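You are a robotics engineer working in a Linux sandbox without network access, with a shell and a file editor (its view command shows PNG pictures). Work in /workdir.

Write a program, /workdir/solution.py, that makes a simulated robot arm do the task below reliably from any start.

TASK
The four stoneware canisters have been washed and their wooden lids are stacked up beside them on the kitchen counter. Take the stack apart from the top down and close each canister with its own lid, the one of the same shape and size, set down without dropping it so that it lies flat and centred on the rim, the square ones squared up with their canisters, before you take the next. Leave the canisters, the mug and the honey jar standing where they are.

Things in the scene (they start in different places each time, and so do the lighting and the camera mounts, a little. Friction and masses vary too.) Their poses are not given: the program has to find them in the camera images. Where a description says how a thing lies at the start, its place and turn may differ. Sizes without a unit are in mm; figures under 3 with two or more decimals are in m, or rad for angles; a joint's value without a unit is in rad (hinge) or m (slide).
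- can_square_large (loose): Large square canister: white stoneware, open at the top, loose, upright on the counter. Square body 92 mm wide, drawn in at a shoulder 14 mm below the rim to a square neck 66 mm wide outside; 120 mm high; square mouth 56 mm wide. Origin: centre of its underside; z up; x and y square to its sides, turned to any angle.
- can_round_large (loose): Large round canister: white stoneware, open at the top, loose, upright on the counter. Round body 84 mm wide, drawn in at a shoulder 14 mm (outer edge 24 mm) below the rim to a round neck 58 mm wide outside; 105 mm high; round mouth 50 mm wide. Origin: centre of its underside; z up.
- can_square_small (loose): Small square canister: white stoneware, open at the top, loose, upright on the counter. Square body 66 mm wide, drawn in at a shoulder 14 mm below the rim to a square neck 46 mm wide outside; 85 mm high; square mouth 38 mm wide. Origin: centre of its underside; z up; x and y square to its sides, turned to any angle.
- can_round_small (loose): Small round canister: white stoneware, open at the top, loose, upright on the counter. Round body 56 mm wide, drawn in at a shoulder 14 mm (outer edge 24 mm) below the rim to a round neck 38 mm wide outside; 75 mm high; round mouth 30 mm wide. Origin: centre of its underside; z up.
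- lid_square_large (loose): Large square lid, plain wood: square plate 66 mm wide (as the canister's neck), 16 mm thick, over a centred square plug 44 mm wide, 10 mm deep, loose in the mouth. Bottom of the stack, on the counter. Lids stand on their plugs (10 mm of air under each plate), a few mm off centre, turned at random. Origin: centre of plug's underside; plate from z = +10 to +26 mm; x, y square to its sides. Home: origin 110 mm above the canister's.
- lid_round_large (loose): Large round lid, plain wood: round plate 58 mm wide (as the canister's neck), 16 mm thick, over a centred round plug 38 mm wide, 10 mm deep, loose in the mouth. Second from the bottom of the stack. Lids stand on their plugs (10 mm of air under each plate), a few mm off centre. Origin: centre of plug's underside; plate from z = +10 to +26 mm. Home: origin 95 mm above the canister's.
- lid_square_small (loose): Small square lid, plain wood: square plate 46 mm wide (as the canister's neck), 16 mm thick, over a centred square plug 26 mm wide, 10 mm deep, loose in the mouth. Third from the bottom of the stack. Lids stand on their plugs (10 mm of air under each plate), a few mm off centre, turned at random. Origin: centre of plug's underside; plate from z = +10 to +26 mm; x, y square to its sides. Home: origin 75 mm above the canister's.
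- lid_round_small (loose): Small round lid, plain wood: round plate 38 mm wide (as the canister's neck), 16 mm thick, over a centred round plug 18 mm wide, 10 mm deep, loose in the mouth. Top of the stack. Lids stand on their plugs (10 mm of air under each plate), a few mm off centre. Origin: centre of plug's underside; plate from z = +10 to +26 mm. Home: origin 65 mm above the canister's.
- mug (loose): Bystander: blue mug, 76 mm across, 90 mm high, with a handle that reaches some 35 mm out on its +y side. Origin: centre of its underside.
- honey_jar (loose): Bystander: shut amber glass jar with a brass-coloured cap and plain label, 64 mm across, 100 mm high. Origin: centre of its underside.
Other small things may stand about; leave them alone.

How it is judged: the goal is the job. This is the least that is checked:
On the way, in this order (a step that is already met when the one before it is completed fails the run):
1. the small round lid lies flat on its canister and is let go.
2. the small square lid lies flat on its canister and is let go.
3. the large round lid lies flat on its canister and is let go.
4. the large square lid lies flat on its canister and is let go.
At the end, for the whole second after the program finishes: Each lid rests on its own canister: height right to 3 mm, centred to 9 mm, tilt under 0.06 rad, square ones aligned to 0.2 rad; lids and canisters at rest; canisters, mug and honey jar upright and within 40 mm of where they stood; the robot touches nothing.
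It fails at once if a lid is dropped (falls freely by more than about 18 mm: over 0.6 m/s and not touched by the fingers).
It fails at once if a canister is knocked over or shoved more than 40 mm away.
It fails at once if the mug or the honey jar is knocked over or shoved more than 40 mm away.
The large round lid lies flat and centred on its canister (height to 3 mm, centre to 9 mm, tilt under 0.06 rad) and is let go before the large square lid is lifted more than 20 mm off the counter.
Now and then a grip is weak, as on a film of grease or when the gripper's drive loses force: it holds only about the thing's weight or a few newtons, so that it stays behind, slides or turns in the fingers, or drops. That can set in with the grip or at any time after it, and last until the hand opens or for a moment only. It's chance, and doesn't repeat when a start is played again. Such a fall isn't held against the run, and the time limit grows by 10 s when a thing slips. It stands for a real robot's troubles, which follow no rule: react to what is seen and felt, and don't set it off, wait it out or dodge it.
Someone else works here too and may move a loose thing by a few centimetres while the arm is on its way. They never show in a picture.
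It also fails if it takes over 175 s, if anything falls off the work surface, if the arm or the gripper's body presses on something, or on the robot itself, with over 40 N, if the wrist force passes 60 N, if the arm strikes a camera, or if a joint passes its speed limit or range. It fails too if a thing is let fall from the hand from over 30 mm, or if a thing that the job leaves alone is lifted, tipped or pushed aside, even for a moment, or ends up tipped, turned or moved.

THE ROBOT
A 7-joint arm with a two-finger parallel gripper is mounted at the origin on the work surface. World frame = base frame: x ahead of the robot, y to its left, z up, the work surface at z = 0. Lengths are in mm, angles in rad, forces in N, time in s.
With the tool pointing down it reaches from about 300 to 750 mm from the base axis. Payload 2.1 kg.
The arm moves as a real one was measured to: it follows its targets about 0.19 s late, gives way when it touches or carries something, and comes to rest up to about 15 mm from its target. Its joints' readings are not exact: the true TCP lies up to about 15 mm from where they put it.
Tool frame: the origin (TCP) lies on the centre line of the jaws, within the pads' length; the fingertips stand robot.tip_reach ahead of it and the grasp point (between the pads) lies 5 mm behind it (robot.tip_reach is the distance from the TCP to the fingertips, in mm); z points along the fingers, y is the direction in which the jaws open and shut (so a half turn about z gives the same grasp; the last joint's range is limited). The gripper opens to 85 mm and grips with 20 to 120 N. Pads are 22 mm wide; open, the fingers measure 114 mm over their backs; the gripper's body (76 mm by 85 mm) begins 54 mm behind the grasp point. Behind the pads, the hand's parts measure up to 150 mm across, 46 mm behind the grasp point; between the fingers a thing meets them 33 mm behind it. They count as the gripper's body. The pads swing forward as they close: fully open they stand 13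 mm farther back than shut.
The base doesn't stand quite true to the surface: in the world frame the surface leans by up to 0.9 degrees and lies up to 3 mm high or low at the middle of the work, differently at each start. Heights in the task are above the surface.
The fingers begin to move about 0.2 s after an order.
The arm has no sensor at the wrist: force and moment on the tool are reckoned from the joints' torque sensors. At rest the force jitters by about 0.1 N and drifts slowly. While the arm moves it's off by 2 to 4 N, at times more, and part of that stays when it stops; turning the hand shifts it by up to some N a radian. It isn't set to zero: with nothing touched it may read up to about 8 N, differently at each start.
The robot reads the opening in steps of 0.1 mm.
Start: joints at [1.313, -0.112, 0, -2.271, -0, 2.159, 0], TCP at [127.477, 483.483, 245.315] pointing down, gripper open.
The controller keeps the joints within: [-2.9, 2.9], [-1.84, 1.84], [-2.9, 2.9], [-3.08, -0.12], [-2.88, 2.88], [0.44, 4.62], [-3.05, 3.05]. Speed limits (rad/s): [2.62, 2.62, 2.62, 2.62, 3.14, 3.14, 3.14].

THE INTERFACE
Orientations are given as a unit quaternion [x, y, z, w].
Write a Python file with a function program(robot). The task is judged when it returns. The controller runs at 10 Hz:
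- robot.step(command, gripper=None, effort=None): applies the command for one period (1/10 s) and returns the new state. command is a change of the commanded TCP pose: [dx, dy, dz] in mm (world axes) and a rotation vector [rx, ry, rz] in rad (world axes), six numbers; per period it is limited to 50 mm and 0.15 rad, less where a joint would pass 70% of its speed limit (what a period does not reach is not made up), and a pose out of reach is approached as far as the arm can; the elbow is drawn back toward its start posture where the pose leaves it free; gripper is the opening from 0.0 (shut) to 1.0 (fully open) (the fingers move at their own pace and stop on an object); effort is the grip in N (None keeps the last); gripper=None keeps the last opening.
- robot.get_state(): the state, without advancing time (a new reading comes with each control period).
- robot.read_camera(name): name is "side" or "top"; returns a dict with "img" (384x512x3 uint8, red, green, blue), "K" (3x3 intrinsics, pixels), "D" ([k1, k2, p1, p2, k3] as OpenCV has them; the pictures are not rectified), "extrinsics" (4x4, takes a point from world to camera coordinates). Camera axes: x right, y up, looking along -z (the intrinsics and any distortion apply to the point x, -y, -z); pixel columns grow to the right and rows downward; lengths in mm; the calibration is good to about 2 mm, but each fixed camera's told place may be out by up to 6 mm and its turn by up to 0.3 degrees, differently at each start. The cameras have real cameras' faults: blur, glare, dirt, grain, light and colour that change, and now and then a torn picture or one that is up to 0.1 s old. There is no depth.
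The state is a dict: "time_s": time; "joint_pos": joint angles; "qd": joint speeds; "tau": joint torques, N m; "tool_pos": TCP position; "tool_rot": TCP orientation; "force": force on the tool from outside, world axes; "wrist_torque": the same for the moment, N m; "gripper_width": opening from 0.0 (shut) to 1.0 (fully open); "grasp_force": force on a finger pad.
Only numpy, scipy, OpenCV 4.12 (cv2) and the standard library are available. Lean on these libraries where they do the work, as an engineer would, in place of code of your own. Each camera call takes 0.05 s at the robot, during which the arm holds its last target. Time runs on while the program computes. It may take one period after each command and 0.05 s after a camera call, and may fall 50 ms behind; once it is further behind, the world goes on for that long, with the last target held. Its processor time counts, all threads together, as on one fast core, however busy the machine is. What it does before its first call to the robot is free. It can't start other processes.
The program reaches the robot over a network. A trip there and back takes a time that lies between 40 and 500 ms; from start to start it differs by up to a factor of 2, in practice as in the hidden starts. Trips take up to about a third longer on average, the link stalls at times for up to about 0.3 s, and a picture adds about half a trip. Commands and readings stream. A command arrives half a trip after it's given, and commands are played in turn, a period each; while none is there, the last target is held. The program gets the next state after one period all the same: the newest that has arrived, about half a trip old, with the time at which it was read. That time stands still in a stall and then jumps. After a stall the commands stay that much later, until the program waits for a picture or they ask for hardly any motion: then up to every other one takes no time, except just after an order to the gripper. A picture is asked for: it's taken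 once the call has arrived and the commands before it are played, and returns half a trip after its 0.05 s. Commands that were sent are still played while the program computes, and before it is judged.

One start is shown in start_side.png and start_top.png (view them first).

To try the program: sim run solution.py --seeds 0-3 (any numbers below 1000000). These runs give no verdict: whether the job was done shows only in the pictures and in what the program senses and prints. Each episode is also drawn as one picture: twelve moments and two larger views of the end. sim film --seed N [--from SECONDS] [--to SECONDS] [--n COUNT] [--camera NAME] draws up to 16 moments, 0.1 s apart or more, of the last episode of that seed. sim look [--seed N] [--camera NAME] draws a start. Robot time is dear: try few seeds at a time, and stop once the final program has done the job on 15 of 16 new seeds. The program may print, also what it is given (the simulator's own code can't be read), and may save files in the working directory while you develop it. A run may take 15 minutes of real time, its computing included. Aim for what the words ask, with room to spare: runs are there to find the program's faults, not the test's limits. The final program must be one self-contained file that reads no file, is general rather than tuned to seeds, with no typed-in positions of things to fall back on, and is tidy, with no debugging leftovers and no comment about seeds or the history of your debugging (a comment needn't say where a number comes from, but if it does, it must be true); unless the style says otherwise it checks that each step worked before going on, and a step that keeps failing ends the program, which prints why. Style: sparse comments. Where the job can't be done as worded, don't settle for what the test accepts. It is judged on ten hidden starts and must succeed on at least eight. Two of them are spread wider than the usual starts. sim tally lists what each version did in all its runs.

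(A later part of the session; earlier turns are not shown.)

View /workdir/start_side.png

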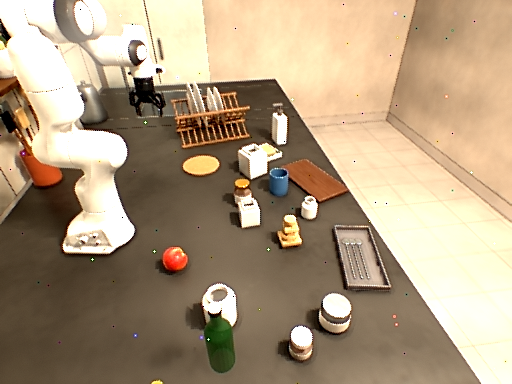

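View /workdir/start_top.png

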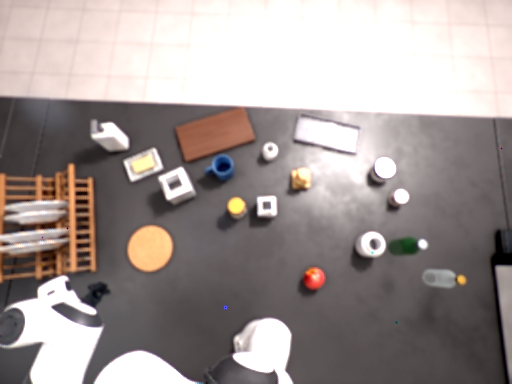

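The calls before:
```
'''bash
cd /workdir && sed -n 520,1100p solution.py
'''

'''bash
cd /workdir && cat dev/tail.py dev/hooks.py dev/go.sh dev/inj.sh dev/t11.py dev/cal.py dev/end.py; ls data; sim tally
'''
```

```text
        first = len(self.priors)
        self.priors += sigmas
        self.x[first:len(self.priors)] = self.expected[first:len(self.priors)] = mean
        for i, sigma in enumerate(sigmas, first):
            self.covariance[i, i] = sigma ** 2
        return np.eye(len(sigmas), self.SIZE, first)

    def add(self, A, residual, sigma, subject=None):
        """Repeated measurements of one subject share their errors, so together they weigh as one."""
        A = np.atleast_2d(A)
        self.rows += [(subject or object(), A / sigma, (A @ self.x + residual) / sigma)]

    def spread(self, A):
        return np.sqrt(np.einsum("ij,ij->i", A @ self.covariance, A))

    def solve(self):
        if not self.rows:
            return
        n, (subjects, blocks, values) = len(self.priors), zip(*self.rows)
        A, b, repeats = np.vstack(blocks)[:, :n], np.concatenate(values), Counter(subjects)
        share = np.repeat([1 / repeats[s] for s in subjects], [len(v) for v in values])
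        weight, prior = share, np.array(self.priors) ** -2.0
        for _ in range(6):
            information = A.T @ (A * weight[:, None]) + np.diag(prior)
            self.x[:n] = np.linalg.solve(information, A.T @ (weight * b) + prior * self.expected[:n])
            weight = share / (1 + ((A @ self.x[:n] - b) / 2.5) ** 2)
        self.covariance[:n, :n] = np.linalg.inv(information)


@dataclass(eq=False)
class Thing:
    name: str
    shape: list
    base: np.ndarray  # z counts from the counter
    yaw: float
    error: np.ndarray
    site: np.ndarray  # the arm's error here beyond what its joints' offsets explain
    square: bool = False
    support: "Thing" = None
    looks: float = 0.0
    quality: dict = field(default_factory=dict)

    @property
    def height(self):
        return max(solid[1][:, 2].max() for solid in self.shape)


@dataclass(eq=False)
class Held:
    name: str
    local: np.ndarray
    error: np.ndarray
    slid: bool = False


class Scene:
    """What is known of the things, the cameras and the arm."""

    def __init__(self, views):
        self.fit = fit = Estimate()
        self.joint_error = fit.unknowns(*[0.004] * 7, mean=JOINT_BIAS)
        self.camera_error = {v.cam.name: (fit.unknowns(3, 3, 3), fit.unknowns(*[0.003] * 3)) for v in views}
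        self.level, self.lean = fit.unknowns(2), fit.unknowns(0.008, 0.008)
        self.disc_error = fit.unknowns(0.7, 0.7, 1.5, mean=[-1.5, 0, -0.5])
        self.hand_error = fit.unknowns(0.3, 0.3, 0.8, mean=[0, 0, -3.7])
        self.held = None
        shapes = {name: can_shape(name) for name in ORDER} | {"stack": stack_shape(ORDER), "mug": MUG, "jar": JAR}
        self.things = {}
        for name, s in survey(views).items():
            self.things[name] = Thing(name, shapes[name], s.pos, s.yaw, fit.unknowns(30, 30, 0.01), self.new_site(),
                                      square=name == "stack" or "square" in name,
                                      looks=ROUND_CAN_LOOKS if "round" in name else 0.0)
        for reach in (5, 2):
            fit.rows.clear()
            for thing, view in itertools.product(self.things.values(), views):
                self.measure(view, thing, reach)
            fit.solve()
        for thing in self.things.values():
            self.measure_turn(views, thing)
        self.find_handle(views)
        self.top = next(v for v in views if v.cam.name == "top")
        excess = [cv2.blur(plane, (3, 3)) - cv2.medianBlur(plane.astype(np.uint8), 61)
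                  for plane in (self.top.brightness, self.top.colour)]
        self.clutter = np.clip(np.maximum(*excess) / 50, 0, 1)

    def new_site(self):
        return self.fit.unknowns(1, 1, 0.7)

    def point(self, thing, height=0.0):
        """A point on a thing's axis: its estimate, and how it depends on the unknowns."""
        p = thing.base + UP * height
        A = thing.error + np.vstack([-p[2] * self.lean, self.level + (p[:2] - [520, 0]) @ self.lean])
        return p + A @ self.fit.x, A

    def hand_point(self, state, local, site=None, error=None):
        rot = Rotation.from_quat(state["tool_rot"]).as_matrix()
        p = state["tool_pos"] + rot @ local
        A = jacobian(state["joint_pos"], p)[:3] @ self.joint_error
        A = A + (0 if site is None else site) + (0 if error is None else rot @ error)
        return p + A @ self.fit.x, A

    def as_seen(self, cam, p, A):
        """The same point, displaced as the camera's own errors make it appear."""
        move, turn = self.camera_error[cam.name]
        B = move + np.cross(p - cam.pos, np.eye(3)) @ turn
        return p + B @ self.fit.x, A + B

    def solids(self, cam, thing, yaw=None):
        pos = self.as_seen(cam, *self.point(thing, thing.height / 2))[0] + UP * (thing.looks - thing.height / 2)
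        return placed(thing.shape, pos, spin(thing.yaw if yaw is None else yaw))

    def hand_solids(self, cam, state, shape, site=None):
        pos = self.as_seen(cam, *self.hand_point(state, np.zeros(3), site))[0]
        return placed(shape, pos, Rotation.from_quat(state["tool_rot"]).as_matrix())

    def neighbours(self, cam, pos, nearer):
        """The solids of the things in front of, or behind, a place as the side camera sees it."""
        solids = []
        for thing in self.things.values() if cam.name == "side" else ():
            there = self.point(thing)[0]
            ahead = np.linalg.norm((there - cam.pos)[:2]) < np.linalg.norm((pos - cam.pos)[:2])
            if ahead == nearer and 45 < np.linalg.norm((there - pos)[:2]) < 350 and abs(there[0] - pos[0]) < 200:
                solids.append((-np.linalg.norm(there - cam.pos), self.solids(cam, thing)))
        return [solid for _, group in sorted(solids, key=lambda s: s[0]) for solid in group]

    def hiding(self, cam, pos, state=None):
        solids = self.neighbours(cam, pos, True)
        if state is not None:
            shape = hand_shape(state["gripper_width"] * OPENING) + WRIST_BULGE
            if self.held:
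                shape += placed(lid_shape(self.held.name), self.held.local, FLIP)
            solids += self.hand_solids(cam, state, shape)
        return solids

    def record(self, cam, match, p, A, subject=None, floor=0.22):
        if match.quality > 0.2:
            sigma = max(floor, 0.3 * np.sqrt(max(1 / match.quality - 1, 0)))
            self.fit.add(cam.slope(p) @ self.as_seen(cam, p, A)[1], match.shift, sigma, subject)

    def reach(self, cam, p, A):
        return int(np.clip(3 * self.fit.spread(cam.slope(p) @ self.as_seen(cam, p, A)[1]).max() + 1.5, 2, 9))

    def look(self, view, thing, reach, state=None, yaw=None, region=None):
        """Matches a thing. Rival poses must be judged over the same `region`, a shape around it."""
        cam = view.cam
        behind = self.neighbours(cam, thing.base, False) + (self.solids(cam, thing.support) if thing.support else [])
        region = region and self.solids(cam, replace(thing, shape=region))
        return view.match(self.solids(cam, thing, yaw), reach, behind, self.hiding(cam, thing.base, state), region)

    def measure(self, view, thing, reach=None, state=None):
        p, A = self.point(thing, thing.height * 0.7)
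        match = self.look(view, thing, reach or self.reach(view.cam, p, A), state)
        floor = {"stack": 0.7, "mug": 1.5, "jar": 1.0}.get(thing.name, 0.22)
        self.record(view.cam, match, p, A, (thing, *thing.base, view.cam.name), floor)
        thing.quality[view.cam.name] = match.quality
        return match

    def measure_turn(self, views, thing, state=None, anywhere=False):
        if thing.square:
            yaws = np.arange(8) * QUARTER / 8 if anywhere else thing.yaw + np.array([-0.1, 0, 0.1])
            region = envelope(thing.shape)
            thing.yaw = best_turn(lambda yaw: sum(self.look(v, thing, 2, state, yaw, region).strength for v in views), yaws)

    def find_handle(self, views):
        mug = self.things["mug"]
        bodies = [self.solids(v.cam, replace(mug, shape=MUG)) for v in views]
        handle = replace(mug, shape=HANDLE)
        mug.yaw = min(np.arange(24) * np.pi / 12,
                      key=lambda yaw: sum(v.tint(self.solids(v.cam, handle, yaw), b) for v, b in zip(views, bodies)))
        mug.shape = HANDLE + MUG

    def measure_arm(self, view, state, site=None):
        cam = view.cam
        if cam.name == "top":
            p, A = self.hand_point(state, UP * WRIST_DISC_Z, site, spin(-state["joint_pos"][6]) @ self.disc_error)
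            rot = Rotation.from_quat(state["tool_rot"]).as_matrix()
            match = view.match(placed(WRIST_DISC, self.as_seen(cam, p, A)[0], rot), self.reach(cam, p, A))
            self.record(cam, match, p, A, floor=0.45)
            return match
        p, A = self.hand_point(state, UP * -45, site, self.hand_error)
        rot = Rotation.from_quat(state["tool_rot"]).as_matrix()
        origin = self.as_seen(cam, p, A)[0] + rot @ UP * 45
        front = WRIST_BULGE + (placed(lid_shape(self.held.name), self.held.local, FLIP) if self.held else [])
        match = view.darks().match(placed(hand_shape(state["gripper_width"] * OPENING), origin, rot),
                                   self.reach(cam, p, A), front=placed(front, origin, rot) + self.hiding(cam, p))
        self.record(cam, match, p, A, floor=0.35)
        return match

    def loosen_held(self):
        self.held.error = self.held.error + self.fit.unknowns(3, 0.01, 4)
        self.held.slid = True

    def measure_held(self, view, state, site):
        cam, held = view.cam, self.held
        p, A = self.hand_point(state, held.local - UP * 16, site, held.error)
        rot = Rotation.from_quat(state["tool_rot"]).as_matrix() @ FLIP
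        hand = self.hand_solids(cam, state, hand_shape(state["gripper_width"] * OPENING), site)
        toward = (cam.pos - p) * [1, 1, 0] / np.linalg.norm((cam.pos - p)[:2])
        front = [s for s in hand if (np.vstack(s[:2]).mean(0) - p) @ toward > 8] + self.hiding(cam, p)
        lid = placed(lid_shape(held.name), self.as_seen(cam, p, A)[0] + rot @ UP * (HELD_LID_LOOKS - 16), rot)
        match = view.match(lid, 3, self.neighbours(cam, p, False) + hand, front)
        if match.quality > 0.42 and (match.shift[1] > 1.3 or np.linalg.norm(match.shift) > 2.2):
            self.loosen_held()
            p, A = self.hand_point(state, held.local - UP * 16, site, held.error)
        self.record(cam, match, p, A, floor=0.4)
        return match

    def elsewhere(self, views, thing, state):
        """Where a thing now stands, if it fits clearly better there than where it was."""
        here = [self.look(v, thing, 1 if v.cam.name == "side" else 2, state).quality for v in views]
        usual = np.mean([thing.quality.get(v.cam.name, 0.5) for v in views])
        if np.mean(here) > 0.75 * usual:
            return None
        centre = self.as_seen(views[-1].cam, *self.point(thing))[0]
        yaws = thing.yaw + SQUARE_YAWS if thing.square else [thing.yaw]
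        others = [self.point(t)[0] for t in self.things.values() if t is not thing]
        for s in sweep(views, thing.shape, centre, 75, yaws, lambda cam: self.hiding(cam, thing.base, state))[:3]:
            if np.linalg.norm(s.pos - centre) > 6 and all(np.linalg.norm(s.pos - p) > 55 for p in others):
                base = np.r_[(self.point(thing)[0] + s.pos - centre)[:2], thing.base[2]]
                trial = replace(thing, base=base, yaw=s.yaw, error=0 * thing.error)
                there = np.mean([self.look(v, trial, 2, state).quality for v in views])
                if there > max(1.3 * np.mean(here) + 0.04, 0.5 * usual):
                    return trial
        return None

    def track(self, views, thing, state):
        """Measures a thing afresh, following it if it has been moved."""
        views = [v for v in views if in_view(v.cam, state["joint_pos"], self.point(thing, thing.height)[0])]
        if not any(v.cam.name == "top" for v in views):
            return
        moved = self.elsewhere(views, thing, state)
        if moved:
            print(f"the {thing.name} has moved")
            thing.base, thing.yaw, thing.error = moved.base, moved.yaw, self.fit.unknowns(30, 30, 0.01)
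        for view in views:
            self.measure(view, thing, 3 if moved else 2, state)
        if moved:
            self.fit.solve()
            self.measure_turn(views, thing, state)
            if thing.name == "mug":
                self.find_handle(views)

    def aim(self, state, thing, height, yaw, local, error=None):
        """The arm's reading at which a point of the hand meets a point on a thing's axis."""
        target = self.point(thing, height)[0]
        q = np.array(state["joint_pos"])
        q[0] += azimuth(target) - azimuth(state["tool_pos"])
        offset = jacobian(q, target) @ self.joint_error @ self.fit.x
        slope = self.lean @ self.fit.x
        rot = Rotation.from_rotvec([slope[1], -slope[0], 0] - offset[3:]).as_matrix() @ pointing_down(yaw)
        local = local + (0 if error is None else error @ self.fit.x)
        return Pose(target - rot @ local - offset[:3] - thing.site @ self.fit.x, rot)

    def clearance(self, pos, yaw, width, target):
        """The least gap between the hand, with its fingertips at `pos`, and the things around `target`."""
        parts = [(13, width / 2 + 15, 0), (15, max(width / 2 + 33, 68), 38), (20, 50, 45), (38, 43, 58)]
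        gap = 100.0
        for thing in self.things.values():
            there = self.point(thing)[0]
            if thing is target or np.linalg.norm((there - pos)[:2]) > 220:
                continue
            for _, outline, _, _ in placed(thing.shape, there, spin(thing.yaw)):
                points = np.linspace(outline, np.roll(outline, 1, 0), 8 if len(outline) == 4 else 2).reshape(-1, 3)
                local = (points - pos) @ spin(yaw)
                for x, y, z in parts:
                    d = np.c_[np.abs(local[:, :2]) - [x, y], z - local[:, 2]]
                    gap = min(gap, (np.linalg.norm(np.maximum(d, 0), axis=1) + np.minimum(d.max(1), 0)).min())
        return gap

    def crowding(self, pos, yaw):
        """How much of the space under the finger linkages shows something other than bare counter."""
        local = np.array(list(itertools.product((-22, 0, 22), (-85, -72, -60, 60, 72, 85), (0.0,))))
        points = local @ spin(yaw).T + [pos[0], pos[1], 80]
        px = self.top.cam.project(points).astype(np.float32)
        return float(cv2.remap(self.clutter, px[None], None, cv2.INTER_LINEAR).mean())


def in_view(cam, q, point):
    """Whether the arm, from its shoulder to its flange, leaves a camera's line of sight free."""
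    joints, axes = joint_axes(q)
    chain = np.array([joints[0], joints[3], joints[4] - 55 * axes[5], joints[4], joints[6] - 50 * axes[6],
                      joints[6] + 130 * axes[6]])
    samples = np.linspace(chain[:-1], chain[1:], 8).reshape(-1, 3)
    ray = (point - cam.pos) / np.linalg.norm(point - cam.pos)
    depth = (samples - cam.pos) @ ray
    gap = np.linalg.norm(np.cross(samples - cam.pos, ray), axis=1)
    return bool(np.all((gap > 70 + 45 * depth / np.linalg.norm(point - cam.pos)) | (depth > (point - cam.pos) @ ray)))


LOOKOUT_JOINTS = np.array([0, -0.38, 0, -2.52, 0, 2.14, 0])
LOOKOUT_RADIUS, LOOKOUT_HEIGHT = 415.0, 253.0
GRIP_DEPTH, GRIP_FORCE = 12.5, 50.0
CONTACT_FORCE = 5.0
WEAK_GRIP = 12.0
PAD_WIDTH, PAD_GIVE = 22.0, 0.03  # mm, mm per N
PROBES = [(0, 0), (0, 8.5), (0, -8.5), (8.5, 0), (-8.5, 0)]


class Job:
    def __init__(self, robot):
        self.arm = Arm(robot)
        self.cams, self.frames, views = {}, {}, []
        for name in ("side", "top"):
            shots = [self.arm.picture(name) for _ in range(3)]
            self.cams[name] = Camera(name, shots[0])
            stack = np.array([s["img"][130:300, 150:350].mean(2) for s in shots])
            unrest = stack.std(0, ddof=1).mean()
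            self.frames[name] = int(np.clip(1 + unrest // 7, 1, 3)) + int((stack > 250).mean() > 0.4)
            shots += [self.arm.picture(name) for _ in range(self.frames[name] - 1)]
            views.append(View(self.cams[name], [s["img"] for s in shots]))
        self.scene = Scene(views)
        self.views = self.first_views = views
        self.stacked, self.stack = list(ORDER), self.scene.things["stack"]
        self.touched = False

    def view(self, name):
        return View(self.cams[name], [self.arm.picture(name)["img"] for _ in range(self.frames[name])])

    def travel(self, goal):
        """Goes up, across and down, clear of everything near the way."""
        start, scene = self.arm.pose, self.scene
        way = np.linspace(start.pos[:2], goal.pos[:2], 20)
        tops = [t.height for t in scene.things.values() if np.linalg.norm(way - scene.point(t)[0][:2], axis=1).min() < 150]
        clear = max(tops + [100]) + 55
        poses = []
        if start.pos[2] < clear - 5:
            poses.append(Pose(np.r_[start.pos[:2], clear], start.rot))
        if goal.pos[2] < clear - 5:
            poses.append(Pose(np.r_[goal.pos[:2], clear], goal.rot))
        poses.append(goal)
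        self.arm.glide(*poses)
        self.arm.wait(3)
        self.check_hold()

    def lookout(self, needed, wanted=()):
        """Moves the arm out of the cameras' way and measures everything that shows."""
        scene, here = self.scene, azimuth(self.arm.pose.pos)
        needed, wanted = ([scene.point(t, t.height)[0] for t in things] for things in (needed, wanted))

        def cost(az):
            q = np.r_[az, LOOKOUT_JOINTS[1:]]
            return abs(az - here) + sum(weight * share * (not in_view(self.cams[name], q, p))
                                        for points, weight in ((needed, 10), (wanted, 1.2)) for p in points
                                        for name, share in (("top", 1), ("side", 0.4)))

        az = min(np.linspace(-0.9, 1.2, 15), key=cost)
        yaw = np.clip(self.arm.pose.yaw, az - 2, az + 2)
        self.travel(Pose(spin(az) @ [LOOKOUT_RADIUS, 0, LOOKOUT_HEIGHT], pointing_down(yaw)))
        self.views = [self.view("side"), self.view("top")]
        for view in self.views:
            scene.measure_arm(view, self.arm.state)
        for thing in list(scene.things.values()):
            scene.track(self.views, thing, self.arm.state)
        scene.fit.solve()

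    def choose_grip(self, thing, target, tips, width, liked, shifts=(0,)):
        """A yaw for the hand, and a shift along the pads, that keep it clear of the neighbours."""
        scene = self.scene
        pos = scene.point(thing, tips)[0]
        yaws = thing.yaw + np.arange(4) * QUARTER if thing.square else np.arange(24) * np.pi / 12
        yaws = azimuth(pos) + wrap(yaws - azimuth(pos), 2 * np.pi)

        def cost(option):
            yaw, shift = option
            at = pos + spin(yaw)[:, 0] * shift
            gap = scene.clearance(at, yaw, width, target)
            crowded = scene.crowding(at, yaw) if pos[2] < 65 else 0
            return (max(22 - gap, 0) / 6 + max(10 - gap, 0) / 2 + 5 * crowded + 0.22 * abs(shift)
                    + abs(wrap(yaw - liked, np.pi)) + 0.15 * abs(yaw - self.arm.pose.yaw))

        return min(itertools.product(yaws[np.abs(yaws - azimuth(pos)) < 2.1], shifts), key=cost)

    def hover(self, target, site, wary):
        """Measures the hand above a thing, and says whether the thing is still there."""
        scene = self.scene
        top, side = self.view("top"), self.view("side")
        state = self.arm.state
        for view in (top, side):
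            scene.measure_arm(view, state, site)
        if scene.held:
            if min(self.arm.weakest_grip, state["grasp_force"]) < WEAK_GRIP:
                print(f"the grip on the {scene.held.name} lid gave way")
                scene.loosen_held()
                self.arm.weakest_grip = GRIP_FORCE
            scene.measure_held(side, state, site)
        scene.fit.solve()
        return not (wary and scene.elsewhere([side], target, state))

    def descend(self, goal, gate):
        """Goes down to a pose, slowly and on line from `gate` above it; returns the state at any contact."""
        arm, states = self.arm, []
        for count in range(120):
            off, left = arm.pose.to(goal), -arm.remaining(goal)[2]
            if not states or arm.state["time_s"] > states[-1]["time_s"]:
                states.append(arm.state)
            if len(states) > 3:
                push = states[-1]["force"][2] - np.median([s["force"][2] for s in states[-18:-1]])
                halted = (states[-4]["tool_pos"][2] - states[-1]["tool_pos"][2] < 0.4
                          and arm.sent[7:10, 2].sum() < -2 and count > 10)
                if push > (CONTACT_FORCE / 2 if halted else CONTACT_FORCE):
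                    arm.step(np.r_[0, 0, arm.remaining(arm.pose)[2], 0, 0, 0])
                    return states[-1]
            self.check_hold()
            aside = np.linalg.norm(off[:2]) + 30 * np.linalg.norm(off[3:])
            if abs(off[2]) < 1.2 and abs(left) < 1.2 and aside < 2 + 0.02 * count:
                return None
            astray = aside > 2 + 0.35 * max(left - gate, 0) + 0.02 * count
            arm.servo(goal, 3 if astray and left < gate + 10 else np.clip(12 + 3 * (left - gate), 12, 36))
        raise Retry("the arm does not settle")

    def rise(self, height):
        pose = self.arm.pose
        self.arm.glide(Pose(pose.pos + UP * height, pose.rot))

    def set_jaws(self, width):
        """Moves the fingers and waits until they stand still."""
        arm = self.arm
        arm.step(gripper=min(width / OPENING, 1.0), effort=GRIP_FORCE)
        widths = [arm.width]
        for _ in range(25):
            arm.step()
            widths.append(arm.width)
            begun = abs(widths[-1] - widths[0]) > 1 or len(widths) > 10
            if abs(arm.width - width) < 1.5 or begun and len(widths) > 3 and np.ptp(widths[-3:]) < 0.25:
                break

    def check_hold(self):
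        held = self.scene.held
        if held and self.arm.width < CANS[held.name][2] - 8:
            raise Retry("the lid slipped out of the fingers")

    def showing(self, thing):
        """The latest views in which the arm does not hide a thing."""
        top = self.scene.point(thing, thing.height)[0]
        return [v for v in self.views if in_view(v.cam, self.arm.state["joint_pos"], top)]

    def fit_of(self, thing, shape):
        trial = replace(thing, shape=shape)
        return np.mean([self.scene.look(v, trial, 2, self.arm.state).quality for v in self.showing(thing)] or [0])

    def measure_lid(self, lid, any_turn):
        scene, state, views = self.scene, self.arm.state, self.showing(lid)
        if any_turn:
            scene.measure_turn(views, lid, state, anywhere=True)
        for view in views:
            scene.measure(view, lid, None, state)
        scene.fit.solve()
        scene.measure_turn(views, lid, state)

    def lid_upon(self, name, thing, height, support, sigmas):
        """A lid that lies about on a thing's axis, and its offset from there."""
        offset = self.scene.fit.unknowns(*sigmas)
        lid = Thing(f"{name} lid", lid_shape(name), thing.base + UP * height, thing.yaw, thing.error + offset,
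                    thing.site, CANS[name][0], replace(thing, shape=support) if support else None, RESTING_LID_LOOKS)
        self.measure_lid(lid, any_turn=True)
        return lid, offset @ self.scene.fit.x

    def lid_on_stack(self, name):
        stack = self.scene.things["stack"]
        return self.lid_upon(name, stack, LID * (len(self.stacked) - 1), stack.shape[:-2], (3, 3, 0.01))[0]

    def set_stack(self, names):
        self.stacked = names
        self.scene.things.pop("stack", None)
        if names:
            self.stack.shape = stack_shape(names)
            self.scene.things["stack"] = self.stack

    def feel_height(self, lid, yaw):
        """Touches the lid's top with the shut fingertips."""
        scene, tips = self.scene, UP * TIP
        self.arm.step(gripper=0.0)
        contact = self.descend(scene.aim(self.arm.state, lid, LID - 10, yaw, tips), 16)
        if not contact:
            raise Retry("there is no lid under the fingers")
        (p, A), (q, B) = scene.hand_point(contact, tips, lid.site), scene.point(lid, LID)
        if p[2] - q[2] > 14:
            raise Retry("the fingers met something above the lid")
        scene.fit.add((A - B)[2], q[2] - p[2], 0.5)
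        scene.fit.solve()
        self.touched = True
        self.rise(6)

    def grip(self, name, width):
        """Closes on a lid, again if the grip is weak or a square lid sits crooked between the pads."""
        arm, (square, _, plate, _, _) = self.arm, CANS[name]
        sense, before = 1, np.inf
        for tries_left in (3, 2, 1, 0):
            self.set_jaws(0)
            force = arm.weakest_grip = arm.state["grasp_force"]
            excess = arm.width + PAD_GIVE * force - plate
            if not -4 < excess < (8 if square else 3):
                raise Retry(f"the fingers closed to {arm.width:.1f} mm on a {plate} mm lid")
            crooked = square and excess > (0.5 if tries_left else 2)
            if not crooked and (force >= WEAK_GRIP or not tries_left):
                return
            print(f"the grip on the {name} lid is {'crooked' if crooked else 'weak'}")
            self.set_jaws(width)
            if crooked:
                sense, before = (sense if excess < before - 0.3 else -sense), excess
                pose = arm.pose
                arm.glide(Pose(pose.pos, spin(sense * (0.05 + excess / PAD_WIDTH)) @ pose.rot))
                arm.wait(2)
        raise Retry("the lid does not square up between the pads")

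    def pick(self, name, lid, target, wary):
        scene, arm = self.scene, self.arm
        square, _, plate, _, _ = CANS[name]
        width = min(plate + 26, OPENING)
        shifts = np.linspace(-1, 1, 5) * (plate / 2 - 17) if square else (0,)
        yaw, shift = self.choose_grip(lid, target, LID - GRIP_DEPTH, width, 0.0, shifts)
        tips = np.array([-shift, 0, TIP - pad_swing(plate)])
        arm.step(gripper=width / OPENING, effort=GRIP_FORCE)
        self.travel(scene.aim(arm.state, lid, LID + 45, yaw, tips))
        if not self.hover(target, lid.site, wary):
            raise Retry("the lid is no longer where it was")
        if not self.touched:
            self.feel_height(lid, yaw)
            self.set_jaws(width)
        if self.descend(scene.aim(arm.state, lid, LID - GRIP_DEPTH, yaw, tips), 10):
            raise Retry("the fingers met something on the way down")
        self.grip(name, width)
        scene.held = held = Held(name, tips + UP * (LID - GRIP_DEPTH), scene.fit.unknowns(6, 0.4, 4))
        (p, A), (q, B) = scene.hand_point(arm.state, held.local, lid.site, held.error), scene.point(lid)
        axes = arm.pose.rot.T[[0, 2]]
        scene.fit.add(axes @ (A - B), axes @ (q - p), 0.6)
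        scene.fit.solve()

    def place(self, name):
        """Sets the held lid on its canister; says whether it was felt to sit, in a firm grip."""
        scene, arm, held = self.scene, self.arm, self.scene.held
        plate, home = CANS[name][2], CANS[name][4] - PLUG
        width = min(plate + 30, OPENING)
        can = scene.things[name]
        for attempt in range(4):
            yaw, _ = self.choose_grip(can, can, home + LID - GRIP_DEPTH, width, QUARTER)
            self.travel(scene.aim(arm.state, can, home + 48, yaw, held.local, held.error))
            if self.hover(can, can.site, attempt % 2 == 0) and self.seat(can, home, yaw, attempt * QUARTER / 2):
                firm = arm.weakest_grip >= WEAK_GRIP and not held.slid
                self.set_jaws(width)
                scene.held = None
                return firm
            print(f"the {name} lid has not found its canister; looking again")
            self.lookout([can])
        raise Failure(f"the {name} lid does not go into its canister")

    def seat(self, can, home, yaw, twist):
        """Lowers the lid until it bears. A plug that lands on the rim stops 10 mm high: then it tries beside."""
        scene, arm, held = self.scene, self.arm, self.scene.held
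        probes, heights = list(PROBES), {}
        while probes:
            probe = probes.pop(0)
            goal = scene.aim(arm.state, can, home - 8, yaw, held.local, held.error)
            goal.pos += spin(twist)[:, :2] @ probe
            if heights:
                above = Pose(arm.pose.pos + UP * 15, arm.pose.rot)
                arm.glide(above, Pose(np.r_[goal.pos[:2], above.pos[2]], goal.rot))
            contact = self.descend(goal, 8 + PLUG + 2)
            if not contact:
                return arm.state["grasp_force"] < WEAK_GRIP
            (p, A), (q, B) = scene.hand_point(contact, held.local, can.site, held.error), scene.point(can, home)
            high = p[2] - q[2]
            if high < max([4.0] + [h - 6.5 for h in heights.values()]):
                if abs(high) > 3.5 or arm.weakest_grip < WEAK_GRIP:
                    held.slid = held.slid or high < 0
                else:
                    scene.fit.add((A - B)[2], -high, 0.7)
                    scene.fit.solve()
                return True
            print(f"the {held.name} lid bears {high:.1f} mm high")
            if high > 25:
                return False
            again = probe in heights
            heights[probe] = high
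            lowest = min(heights, key=heights.get)
            if heights[lowest] < high - 6.5 and not again:
                probes.insert(0, lowest)
        return False

    def back_off(self, name):
        """Lets go of whatever is between the fingers and lifts the hand clear."""
```

```text


import pickle as _pk, time as _tm, traceback as _tb
_prog=program
DEEP=False
HOOK=None
def program(robot):
    np.set_printoptions(precision=1,suppress=True,linewidth=200)
    L={'pics':[],'steps':[],'m':[]};T=lambda:'%6.1f'%robot.get_state()['time_s'];J=[None]
    def patch(cls,name,after=None,before=None):
        f=getattr(cls,name)
        def g(self,*a,**k):
            if before: before(self,*a,**k)
            r=f(self,*a,**k)
            if after: after(self,r,*a,**k)
            return r
        setattr(cls,name,g)
    patch(Arm,'picture',lambda s,r,n:L['pics'].append((n,r,s.state)))
    patch(Arm,'step',lambda s,r,*a,**k:L['steps'].append((s.state,k)))
    fm=lambda m:'(%.1f,%.1f)q%.2f'%(*m.shift,m.quality)
    buf=[]
    def flush():
        if buf: print('      ',' '.join(buf)); buf.clear()
    def arm_after(s,r,v,st,*a):
        buf.append(('disc' if v.cam.name=='top' else 'hand')+fm(r)); L['m'].append((len(L['pics']),v.cam.name,st,r.shift,r.quality))
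    patch(Scene,'measure_arm',arm_after)
    patch(Scene,'measure_held',lambda s,r,*a:buf.append('held'+fm(r)))
    patch(Scene,'measure',lambda s,r,v,t,*a,**k:buf.append(v.cam.name+'-lid'+fm(r)) if t.name.endswith('lid') else None)
    def init(s,r,*a):
        J[0]=s;print(T(),'frames',s.frames,{n:s.scene.point(t)[0][:2].round().astype(int).tolist() for n,t in s.scene.things.items()})
    patch(Job,'__init__',init)
    def desc(s,r,goal,*a,**k):
        flush();print(T(),'descend contact',bool(r),'off',s.arm.pose.to(goal)[:3],'yaw %.2f'%goal.yaw)
    patch(Job,'descend',desc)
    def jaws(s,r,w):
        if w==0: print(T(),'gripped %.1f force %.1f'%(s.arm.width,s.arm.state['grasp_force']))
    patch(Job,'set_jaws',jaws)
    patch(Job,'hover',lambda s,r,*a:buf.append('| hover@%s %s w%.1f f%.0f'%(T(),r,s.arm.width,s.arm.state['grasp_force'])))
    patch(Job,'lookout',lambda s,r,*a:buf.append('| lookout@%s'%T()))
    patch(Job,'fit_of',lambda s,r,t,sh:buf.append('fit[%s,%d]=%.2f'%(t.name,len(sh),r)))
    patch(Job,'lid_upon',lambda s,r,*a:flush())
    patch(Job,'choose_grip',lambda s,r,t,tg,tips,w,*a:buf.append('grip(%.2f,%d) gap %.0f'%(*r,s.scene.clearance(s.scene.point(t,tips)[0]+spin(r[0])[:,0]*r[1],r[0],w,tg))))
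    def add(s,A,res,sig,*a):
        if np.ndim(res)==0: print('       touch residual %.1f +- %.1f'%(res,s.spread(np.atleast_2d(A))[0]))
    patch(Estimate,'add',before=add)
    def los(s,r,name):
        i=ORDER.index(name)
        if DEEP:
            o='stackfit '+' '.join('%.2f'%s.stack_fit(ORDER[k:]) if 0<=k<4 else '-' for k in(i-1,i,i+1));buf[:]=[b for b in buf if not b.startswith('fit[stack')]+[o]
    patch(Job,'lid_on_stack',los)
    L['calls']=[]
    for nm in('descend','travel','set_jaws','rise'):
        patch(Job,nm,lambda s,r,*a,nm=nm:L['calls'].append((nm,r,s.arm.state,s.arm.weakest_grip)))
    import sys as _sys
    TAG={}
    def tag(s,r,*a):
        f=_sys._getframe(2);names=[]
        while f and len(names)<3: names.append(f.f_code.co_name); f=f.f_back
        f=_sys._getframe(2);k=names[0]
        if k=='record':
            k=names[1]+':'+f.f_locals['cam'].name;th=f.f_back.f_locals.get('thing')
            if th: k+=':'+th.name
        TAG[id(s.rows[-1][1])]=(k,a[2],robot.get_state())
    patch(Estimate,'add',tag)
    if HOOK: HOOK(patch)
    try: _prog(robot)
    except Exception: print(_tb.format_exc())
    flush();sc=J[0].scene;x=sc.fit.x
    print(T(),'joints',sc.joint_error@x*1000,'disc',sc.disc_error@x,'hand',sc.hand_error@x,'lean',sc.lean@x*1000,'n',len(sc.fit.priors))
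    L['end']={n:sc.point(t)[0] for n,t in sc.things.items()}
    L['fit']=dict(priors=sc.fit.priors,mean=sc.fit.expected,rows=[(hash(a),b,c,*TAG[id(b)]) for a,b,c in sc.fit.rows])
    _pk.dump(L,open('/workdir/data/last_%d.pkl'%(_tm.time()*1000),'wb'))

def _hook(patch):
    done=set()
    def once(tag,name):
        if FAULTS.get(name)!=tag and tag not in FAULTS.get(name,'').split('+') or (tag,name) in done: return False
        done.add((tag,name));print('>>> inject',tag,name);return True
    def shift(job,t,d):
        t.base=np.r_[job.scene.point(t)[0][:2]+d,0];t.error=job.scene.fit.unknowns(1,1,.01)
    def before_place(job,name):
        sc=job.scene
        if once('stay',name):
            job.set_jaws(CANS[name][2]+20);job.rise(30);job.arm.wait(3);job.set_jaws(0)
        if once('fall',name):
            spot=Thing('x',lid_shape(name),np.array([*SPOT,0.]),0,np.zeros((3,Estimate.SIZE)),np.zeros((3,Estimate.SIZE)))
            job.travel(sc.aim(job.arm.state,spot,40,0.4,sc.held.local));job.descend(sc.aim(job.arm.state,spot,-10,0.4,sc.held.local),20)
            job.set_jaws(CANS[name][2]+20);job.rise(60);job.arm.wait(3);job.set_jaws(0)
        if once('can',name): shift(job,sc.things[name],np.array(MOVE))
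    patch(Job,'place',before=before_place)
    def before_pick(job,name,lid,target,wary):
        if once('stack',name):
            d=np.array(MOVE[::-1]);shift(job,target,d);lid.base=np.r_[target.base[:2],lid.base[2]];lid.error=target.error
        if once('twist',name): lid.yaw+=0.2
    patch(Job,'pick',before=before_pick)
    seat=Job.seat
    def askew(job,can,home,yaw,tw):
        if not once('askew',can.name): return seat(job,can,home,yaw,tw)
        h=job.scene.held;g=job.scene.aim(job.arm.state,can,home-8,yaw,h.local,h.error);g.pos[:2]+=ASKEW;job.descend(g,20);return True
    Job.seat=askew
HOOK=_hook
#!/bin/bash
cd /workdir; cat solution.py dev/tail.py > dev/logged.py
for s in "$@"; do sim run dev/logged.py --seeds $s | grep -v '^1 run' | sed 's/peaks (forces.*limit)/peaks/' | tee dev/log_$s.txt; mv data/last_* data/run$s.pkl 2>/dev/null; done
#!/bin/bash
cd /workdir; (cat solution.py dev/tail.py dev/hooks.py; echo "$2") > dev/injected.py
sim run dev/injected.py --seeds $1 | grep -v '^1 run' | sed 's/peaks (forces.*limit)/peaks/' | tee dev/log_$1.txt; mv data/last_* data/run$1.pkl
import sys,glob,re,ast; sys.path.insert(0,'dev');sys.path.insert(0,'.')
from lib import *; from solution import *
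np.set_printoptions(precision=2,suppress=True,linewidth=200)
def setup(seed):
    L=pickle.load(open(f'data/run{seed}.pkl','rb'));P=L['pics'];cams={c:Camera(c,d) for c,d,s in P}
    groups=[];last=-9
    for c,d,s in P:
        if s['time_s']-last>1.2 or np.linalg.norm(s['tool_pos']-lp)>20: groups.append({'side':[],'top':[]})
        last=s['time_s'];lp=s['tool_pos'];groups[-1][c].append(d['img']);groups[-1]['s']=s
    V=lambda g:[View(cams[c],g[c]) for c in('side','top')]
    job=Job.__new__(Job);job.views=job.first_views=V(groups[0]);job.scene=Scene(job.views);job.stack=job.scene.things['stack']
    class A: pass
    job.arm=A
    return job,[(V(g),g['s']) for g in groups[1:] if g['s']['tool_pos'][2]>240 and g['side'] and g['top']]
def tilted(name,d,th):
    rot=R.from_rotvec(np.array([np.sin(d),-np.cos(d),0])*th).as_matrix()
    return placed(lid_shape(name),UP*22-rot@UP*22,rot)
if __name__=='__main__':
  for seed in ('15a','20','22','0','7','26','12','19','13','6','11','9'):
    job,looks=setup(seed);sc=job.scene;job.set_stack([])
    for n in ORDER: sc.things[n].shape=closed_shape(n)
    o=''
    for i,n in enumerate(ORDER):
        can=sc.things[n]
        for views,st in looks[::-1][:4-i]:
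            job.views,job.arm.state=views,st
            if len(job.showing(can))==2: break
        else: o+=' '*36+'|';continue
        for v in views: sc.measure(v,can,2,st)
        lid,off=job.lid_upon(n,can,CANS[n][4]-PLUG,can_shape(n),(5,5,4))
        reg=envelope(lid.shape,3)
        def rate(sh): return np.array([sc.look(v,replace(lid,shape=sh),2,st,region=reg).strength for v in views])
        flat=rate(lid.shape);th=10/(CANS[n][2]-13);T=np.array([rate(tilted(n,d-lid.yaw,th)) for d in np.arange(8)*np.pi/4]);k=T.sum(1).argmax()
        o+=' %.2f s%.2f d%d z%4.1f a%3.1f t%5.2f |'%(T[k].sum()/flat.sum(),T[:,0].max()/flat[0],k,off[2],np.hypot(*off[:2]),wrap(lid.yaw-can.yaw,QUARTER))
    print('%3s'%seed,o)
import sys,pickle,numpy as np
from collections import Counter,defaultdict
np.set_printoptions(precision=2,suppress=True,linewidth=200)
runs=[pickle.load(open(f'data/run{s}.pkl','rb'))['fit'] for s in sys.argv[2:]]
def kind(k):
    p=k.split(':')
    if p[0]=='measure': return p[1]+(' lid' if 'lid' in p[2] else ' '+p[2] if p[2] in('stack','mug','jar') else ' round' if 'round' in p[2] else ' square')
    return k
def solve(free):
    G={}
    def g(name,s):
        if name not in G:G[name]=(len(G),s)
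        return G[name][0]
    blocks=[]
    for f in runs:
        n=len(f['priors']);cnt=Counter(r[0] for r in f['rows']);A=[];B=[];b=[];w=[];K=[];S=[]
        for sub,a,v,k,sig,st in f['rows']:
            k=kind(k)
            for i in range(len(v)):
                row=np.zeros(60)
                if 'disc' in free:
                    for j in range(3): row[g('disc%d'%j,10)]=a[i,22+j]
                if 'hand' in free: row[g('handz',10)]=a[i,27]
                if 'joint' in free:
                    for j in range(6): row[g('j%d(mrad)'%(j+1),10)]=a[i,j]*1e-3
                if 'px' in free and len(v)==2 and k in('side lid','top lid','measure_held:side','side round','measure_arm:side') and (i==1 or 'u' in free): row[g(k+'uv'[i],1)]=1/sig
                if 'touch' in free and k in('feel_height','seat'): row[g(k,5)]=1/sig
                A.append(a[i,:n]);B.append(row);b.append(v[i]-a[i]@f['mean']);w.append(1/cnt[sub]);K.append(k+' '+str(i));S.append(sig)
        blocks.append([np.array(x) for x in(A,B,b,w,K,S)]+[np.array(f['priors'])])
    m=len(G);sg=np.array([s for _,s in G.values()]);W=[b[3].copy() for b in blocks];y=np.zeros(m)
    for it in range(8):
        H=np.diag(sg**-2.) if m else np.zeros((0,0));r=np.zeros(m);Hs=[]
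        for (A,B,b,w,K,S,p),ww in zip(blocks,W):
            B=B[:,:m];Hi=np.linalg.inv(A.T@(A*ww[:,None])+np.diag(p**-2.));Hs.append(Hi);C=B.T@(A*ww[:,None])
            H+=B.T@(B*ww[:,None])-C@Hi@C.T;r+=B.T@(ww*b)-C@Hi@(A.T@(ww*b))
        if m:y=np.linalg.solve(H,r)
        res=defaultdict(list);cost=0;X=[]
        for i,((A,B,b,w,K,S,p),Hi) in enumerate(zip(blocks,Hs)):
            x=Hi@(A.T@(W[i]*(b-B[:,:m]@y)));e=b-B[:,:m]@y-A@x;W[i]=w/(1+(e/2.5)**2);cost+=(w*6.25*np.log(1+(e/2.5)**2)).sum()+((x/p)**2).sum();X.append(x[:22])
            for k,ee,s in zip(K,e,S):res[k].append(ee*s)
    sd=np.sqrt(np.diag(np.linalg.inv(H))) if m else []
    print(free,'cost %.0f'%cost,{k:'%.2f+-%.2f'%(y[i],sd[i]) for k,(i,_) in G.items()})
    return res,np.array(X)
for f in sys.argv[1].split('/'): res,X=solve(f.split(','))
for k in sorted(res): print('%-24s n%3d mean %.2f sd %.2f'%(k,len(res[k]),np.mean(res[k]),np.std(res[k])))
sc=np.r_[[1000]*7,[1]*3,[1000]*3,[1]*3,[1000]*3,1,1000,1000];print((X*sc).mean(0));print((X*sc).std(0))
import sys,glob,re,ast; sys.path.insert(0,'dev');sys.path.insert(0,'.')
from lib import *; from solution import *
rows=[]
for seed in sys.argv[1:]:
    f=max(glob.glob(f'pics/film_*_{seed}.png'),key=lambda p:int(p.split('_')[1]));im=cv2.imread(f)
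    L=pickle.load(open(f'data/run{seed}.pkl','rb'));cams={c:Camera(c,d) for c,d,s in L['pics']}
    pos=L.get('end') or ast.literal_eval(re.search(r"(\{'small round.*\})",open(f'dev/log_{seed}.txt').read()).group(1));out=[]
    for n in ORDER:
        for c,x0 in(('top',0),('side',600)):
            uv=(cams[c].project(np.r_[pos[n][:2],CANS[n][4]-10.])[0]+.5)*600/512-.5+[x0,675]
            out.append(crop(im,uv,24,5))
    r=np.hstack(out);cv2.putText(r,seed,(3,18),0,.7,(0,255,0),2);rows.append(r)
cv2.imwrite('dev/a.png',np.vstack(rows))
exp1.pkl
exp2_-512.pkl
exp2_-513.pkl
id_450.pkl
run0.pkl
run11.pkl
run11r.pkl
run12.pkl
run13.pkl
run13r.pkl
run15.pkl
run15a.pkl
run19.pkl
run20.pkl
run22.pkl
run26.pkl
run6.pkl
run6r.pkl
run7.pkl
run8.pkl
run9.pkl
run9r.pkl
s0.pkl
s1.pkl
s10.pkl
s11.pkl
s12.pkl
s13.pkl
s14.pkl
s15.pkl
s16.pkl
s17.pkl
s18.pkl
s19.pkl
s2.pkl
s20.pkl
s21.pkl
s22.pkl
s23.pkl
s24.pkl
s25.pkl
s26.pkl
s27.pkl
s28.pkl
s29.pkl
s3.pkl
s30.pkl
s31.pkl
s4.pkl
s5.pkl
s6.pkl
s7.pkl
s8.pkl
s9.pkl
survey.pkl
survey0.pkl
versions 1-1: 1 runs
version 2, dev/grab.py: 31 runs, on seeds 1-31; peak wrist force 0 N, highest fall 0 mm, largest shift of a thing to be left alone 0 mm
version 3, dev/exp1.py: 1 runs, on seeds 3; peak wrist force 27 N, highest fall 0 mm, largest shift of a thing to be left alone 0 mm
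version 4, dev/exp2.py: 2 runs, on seeds 8,26; peak wrist force 2 N, highest fall 0 mm, largest shift of a thing to be left alone 0 mm
version 5, dev/logged.py: 1 runs, on seeds 8; peak wrist force 10 N, highest fall 0 mm, largest shift of a thing to be left alone 0 mm
version 6, dev/exp3.py: 1 runs, on seeds 8; peak wrist force 1 N, highest fall 0 mm, largest shift of a thing to be left alone 0 mm
version 7, dev/logged.py: 1 runs, on seeds 8; peak wrist force 10 N, highest fall 0 mm, largest shift of a thing to be left alone 0 mm
version 8, dev/logged.py: 2 runs, on seeds 0,7; peak wrist force 13 N, highest fall 0 mm, largest shift of a thing to be left alone 0 mm
version 9, dev/logged.py: 4 runs, on seeds 12-13,19,26; peak wrist force 12 N, highest fall 0 mm, largest shift of a thing to be left alone 9 mm
version 10, dev/logged.py: 4 runs, on seeds 6,9,11,13; peak wrist force 13 N, highest fall 1 mm, largest shift of a thing to be left alone 0 mm
version 11, dev/injected.py: 1 runs, on seeds 15; peak wrist force 11 N, highest fall 0 mm, largest shift of a thing to be left alone 0 mm
version 12, dev/injected.py: 1 runs, on seeds 20; peak wrist force 12 N, highest fall 0 mm, largest shift of a thing to be left alone 4 mm
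version 13, dev/injected.py: 1 runs, on seeds 22; peak wrist force 9 N, highest fall 0 mm, largest shift of a thing to be left alone 0 mm
The program as it stands hasn't run.
```

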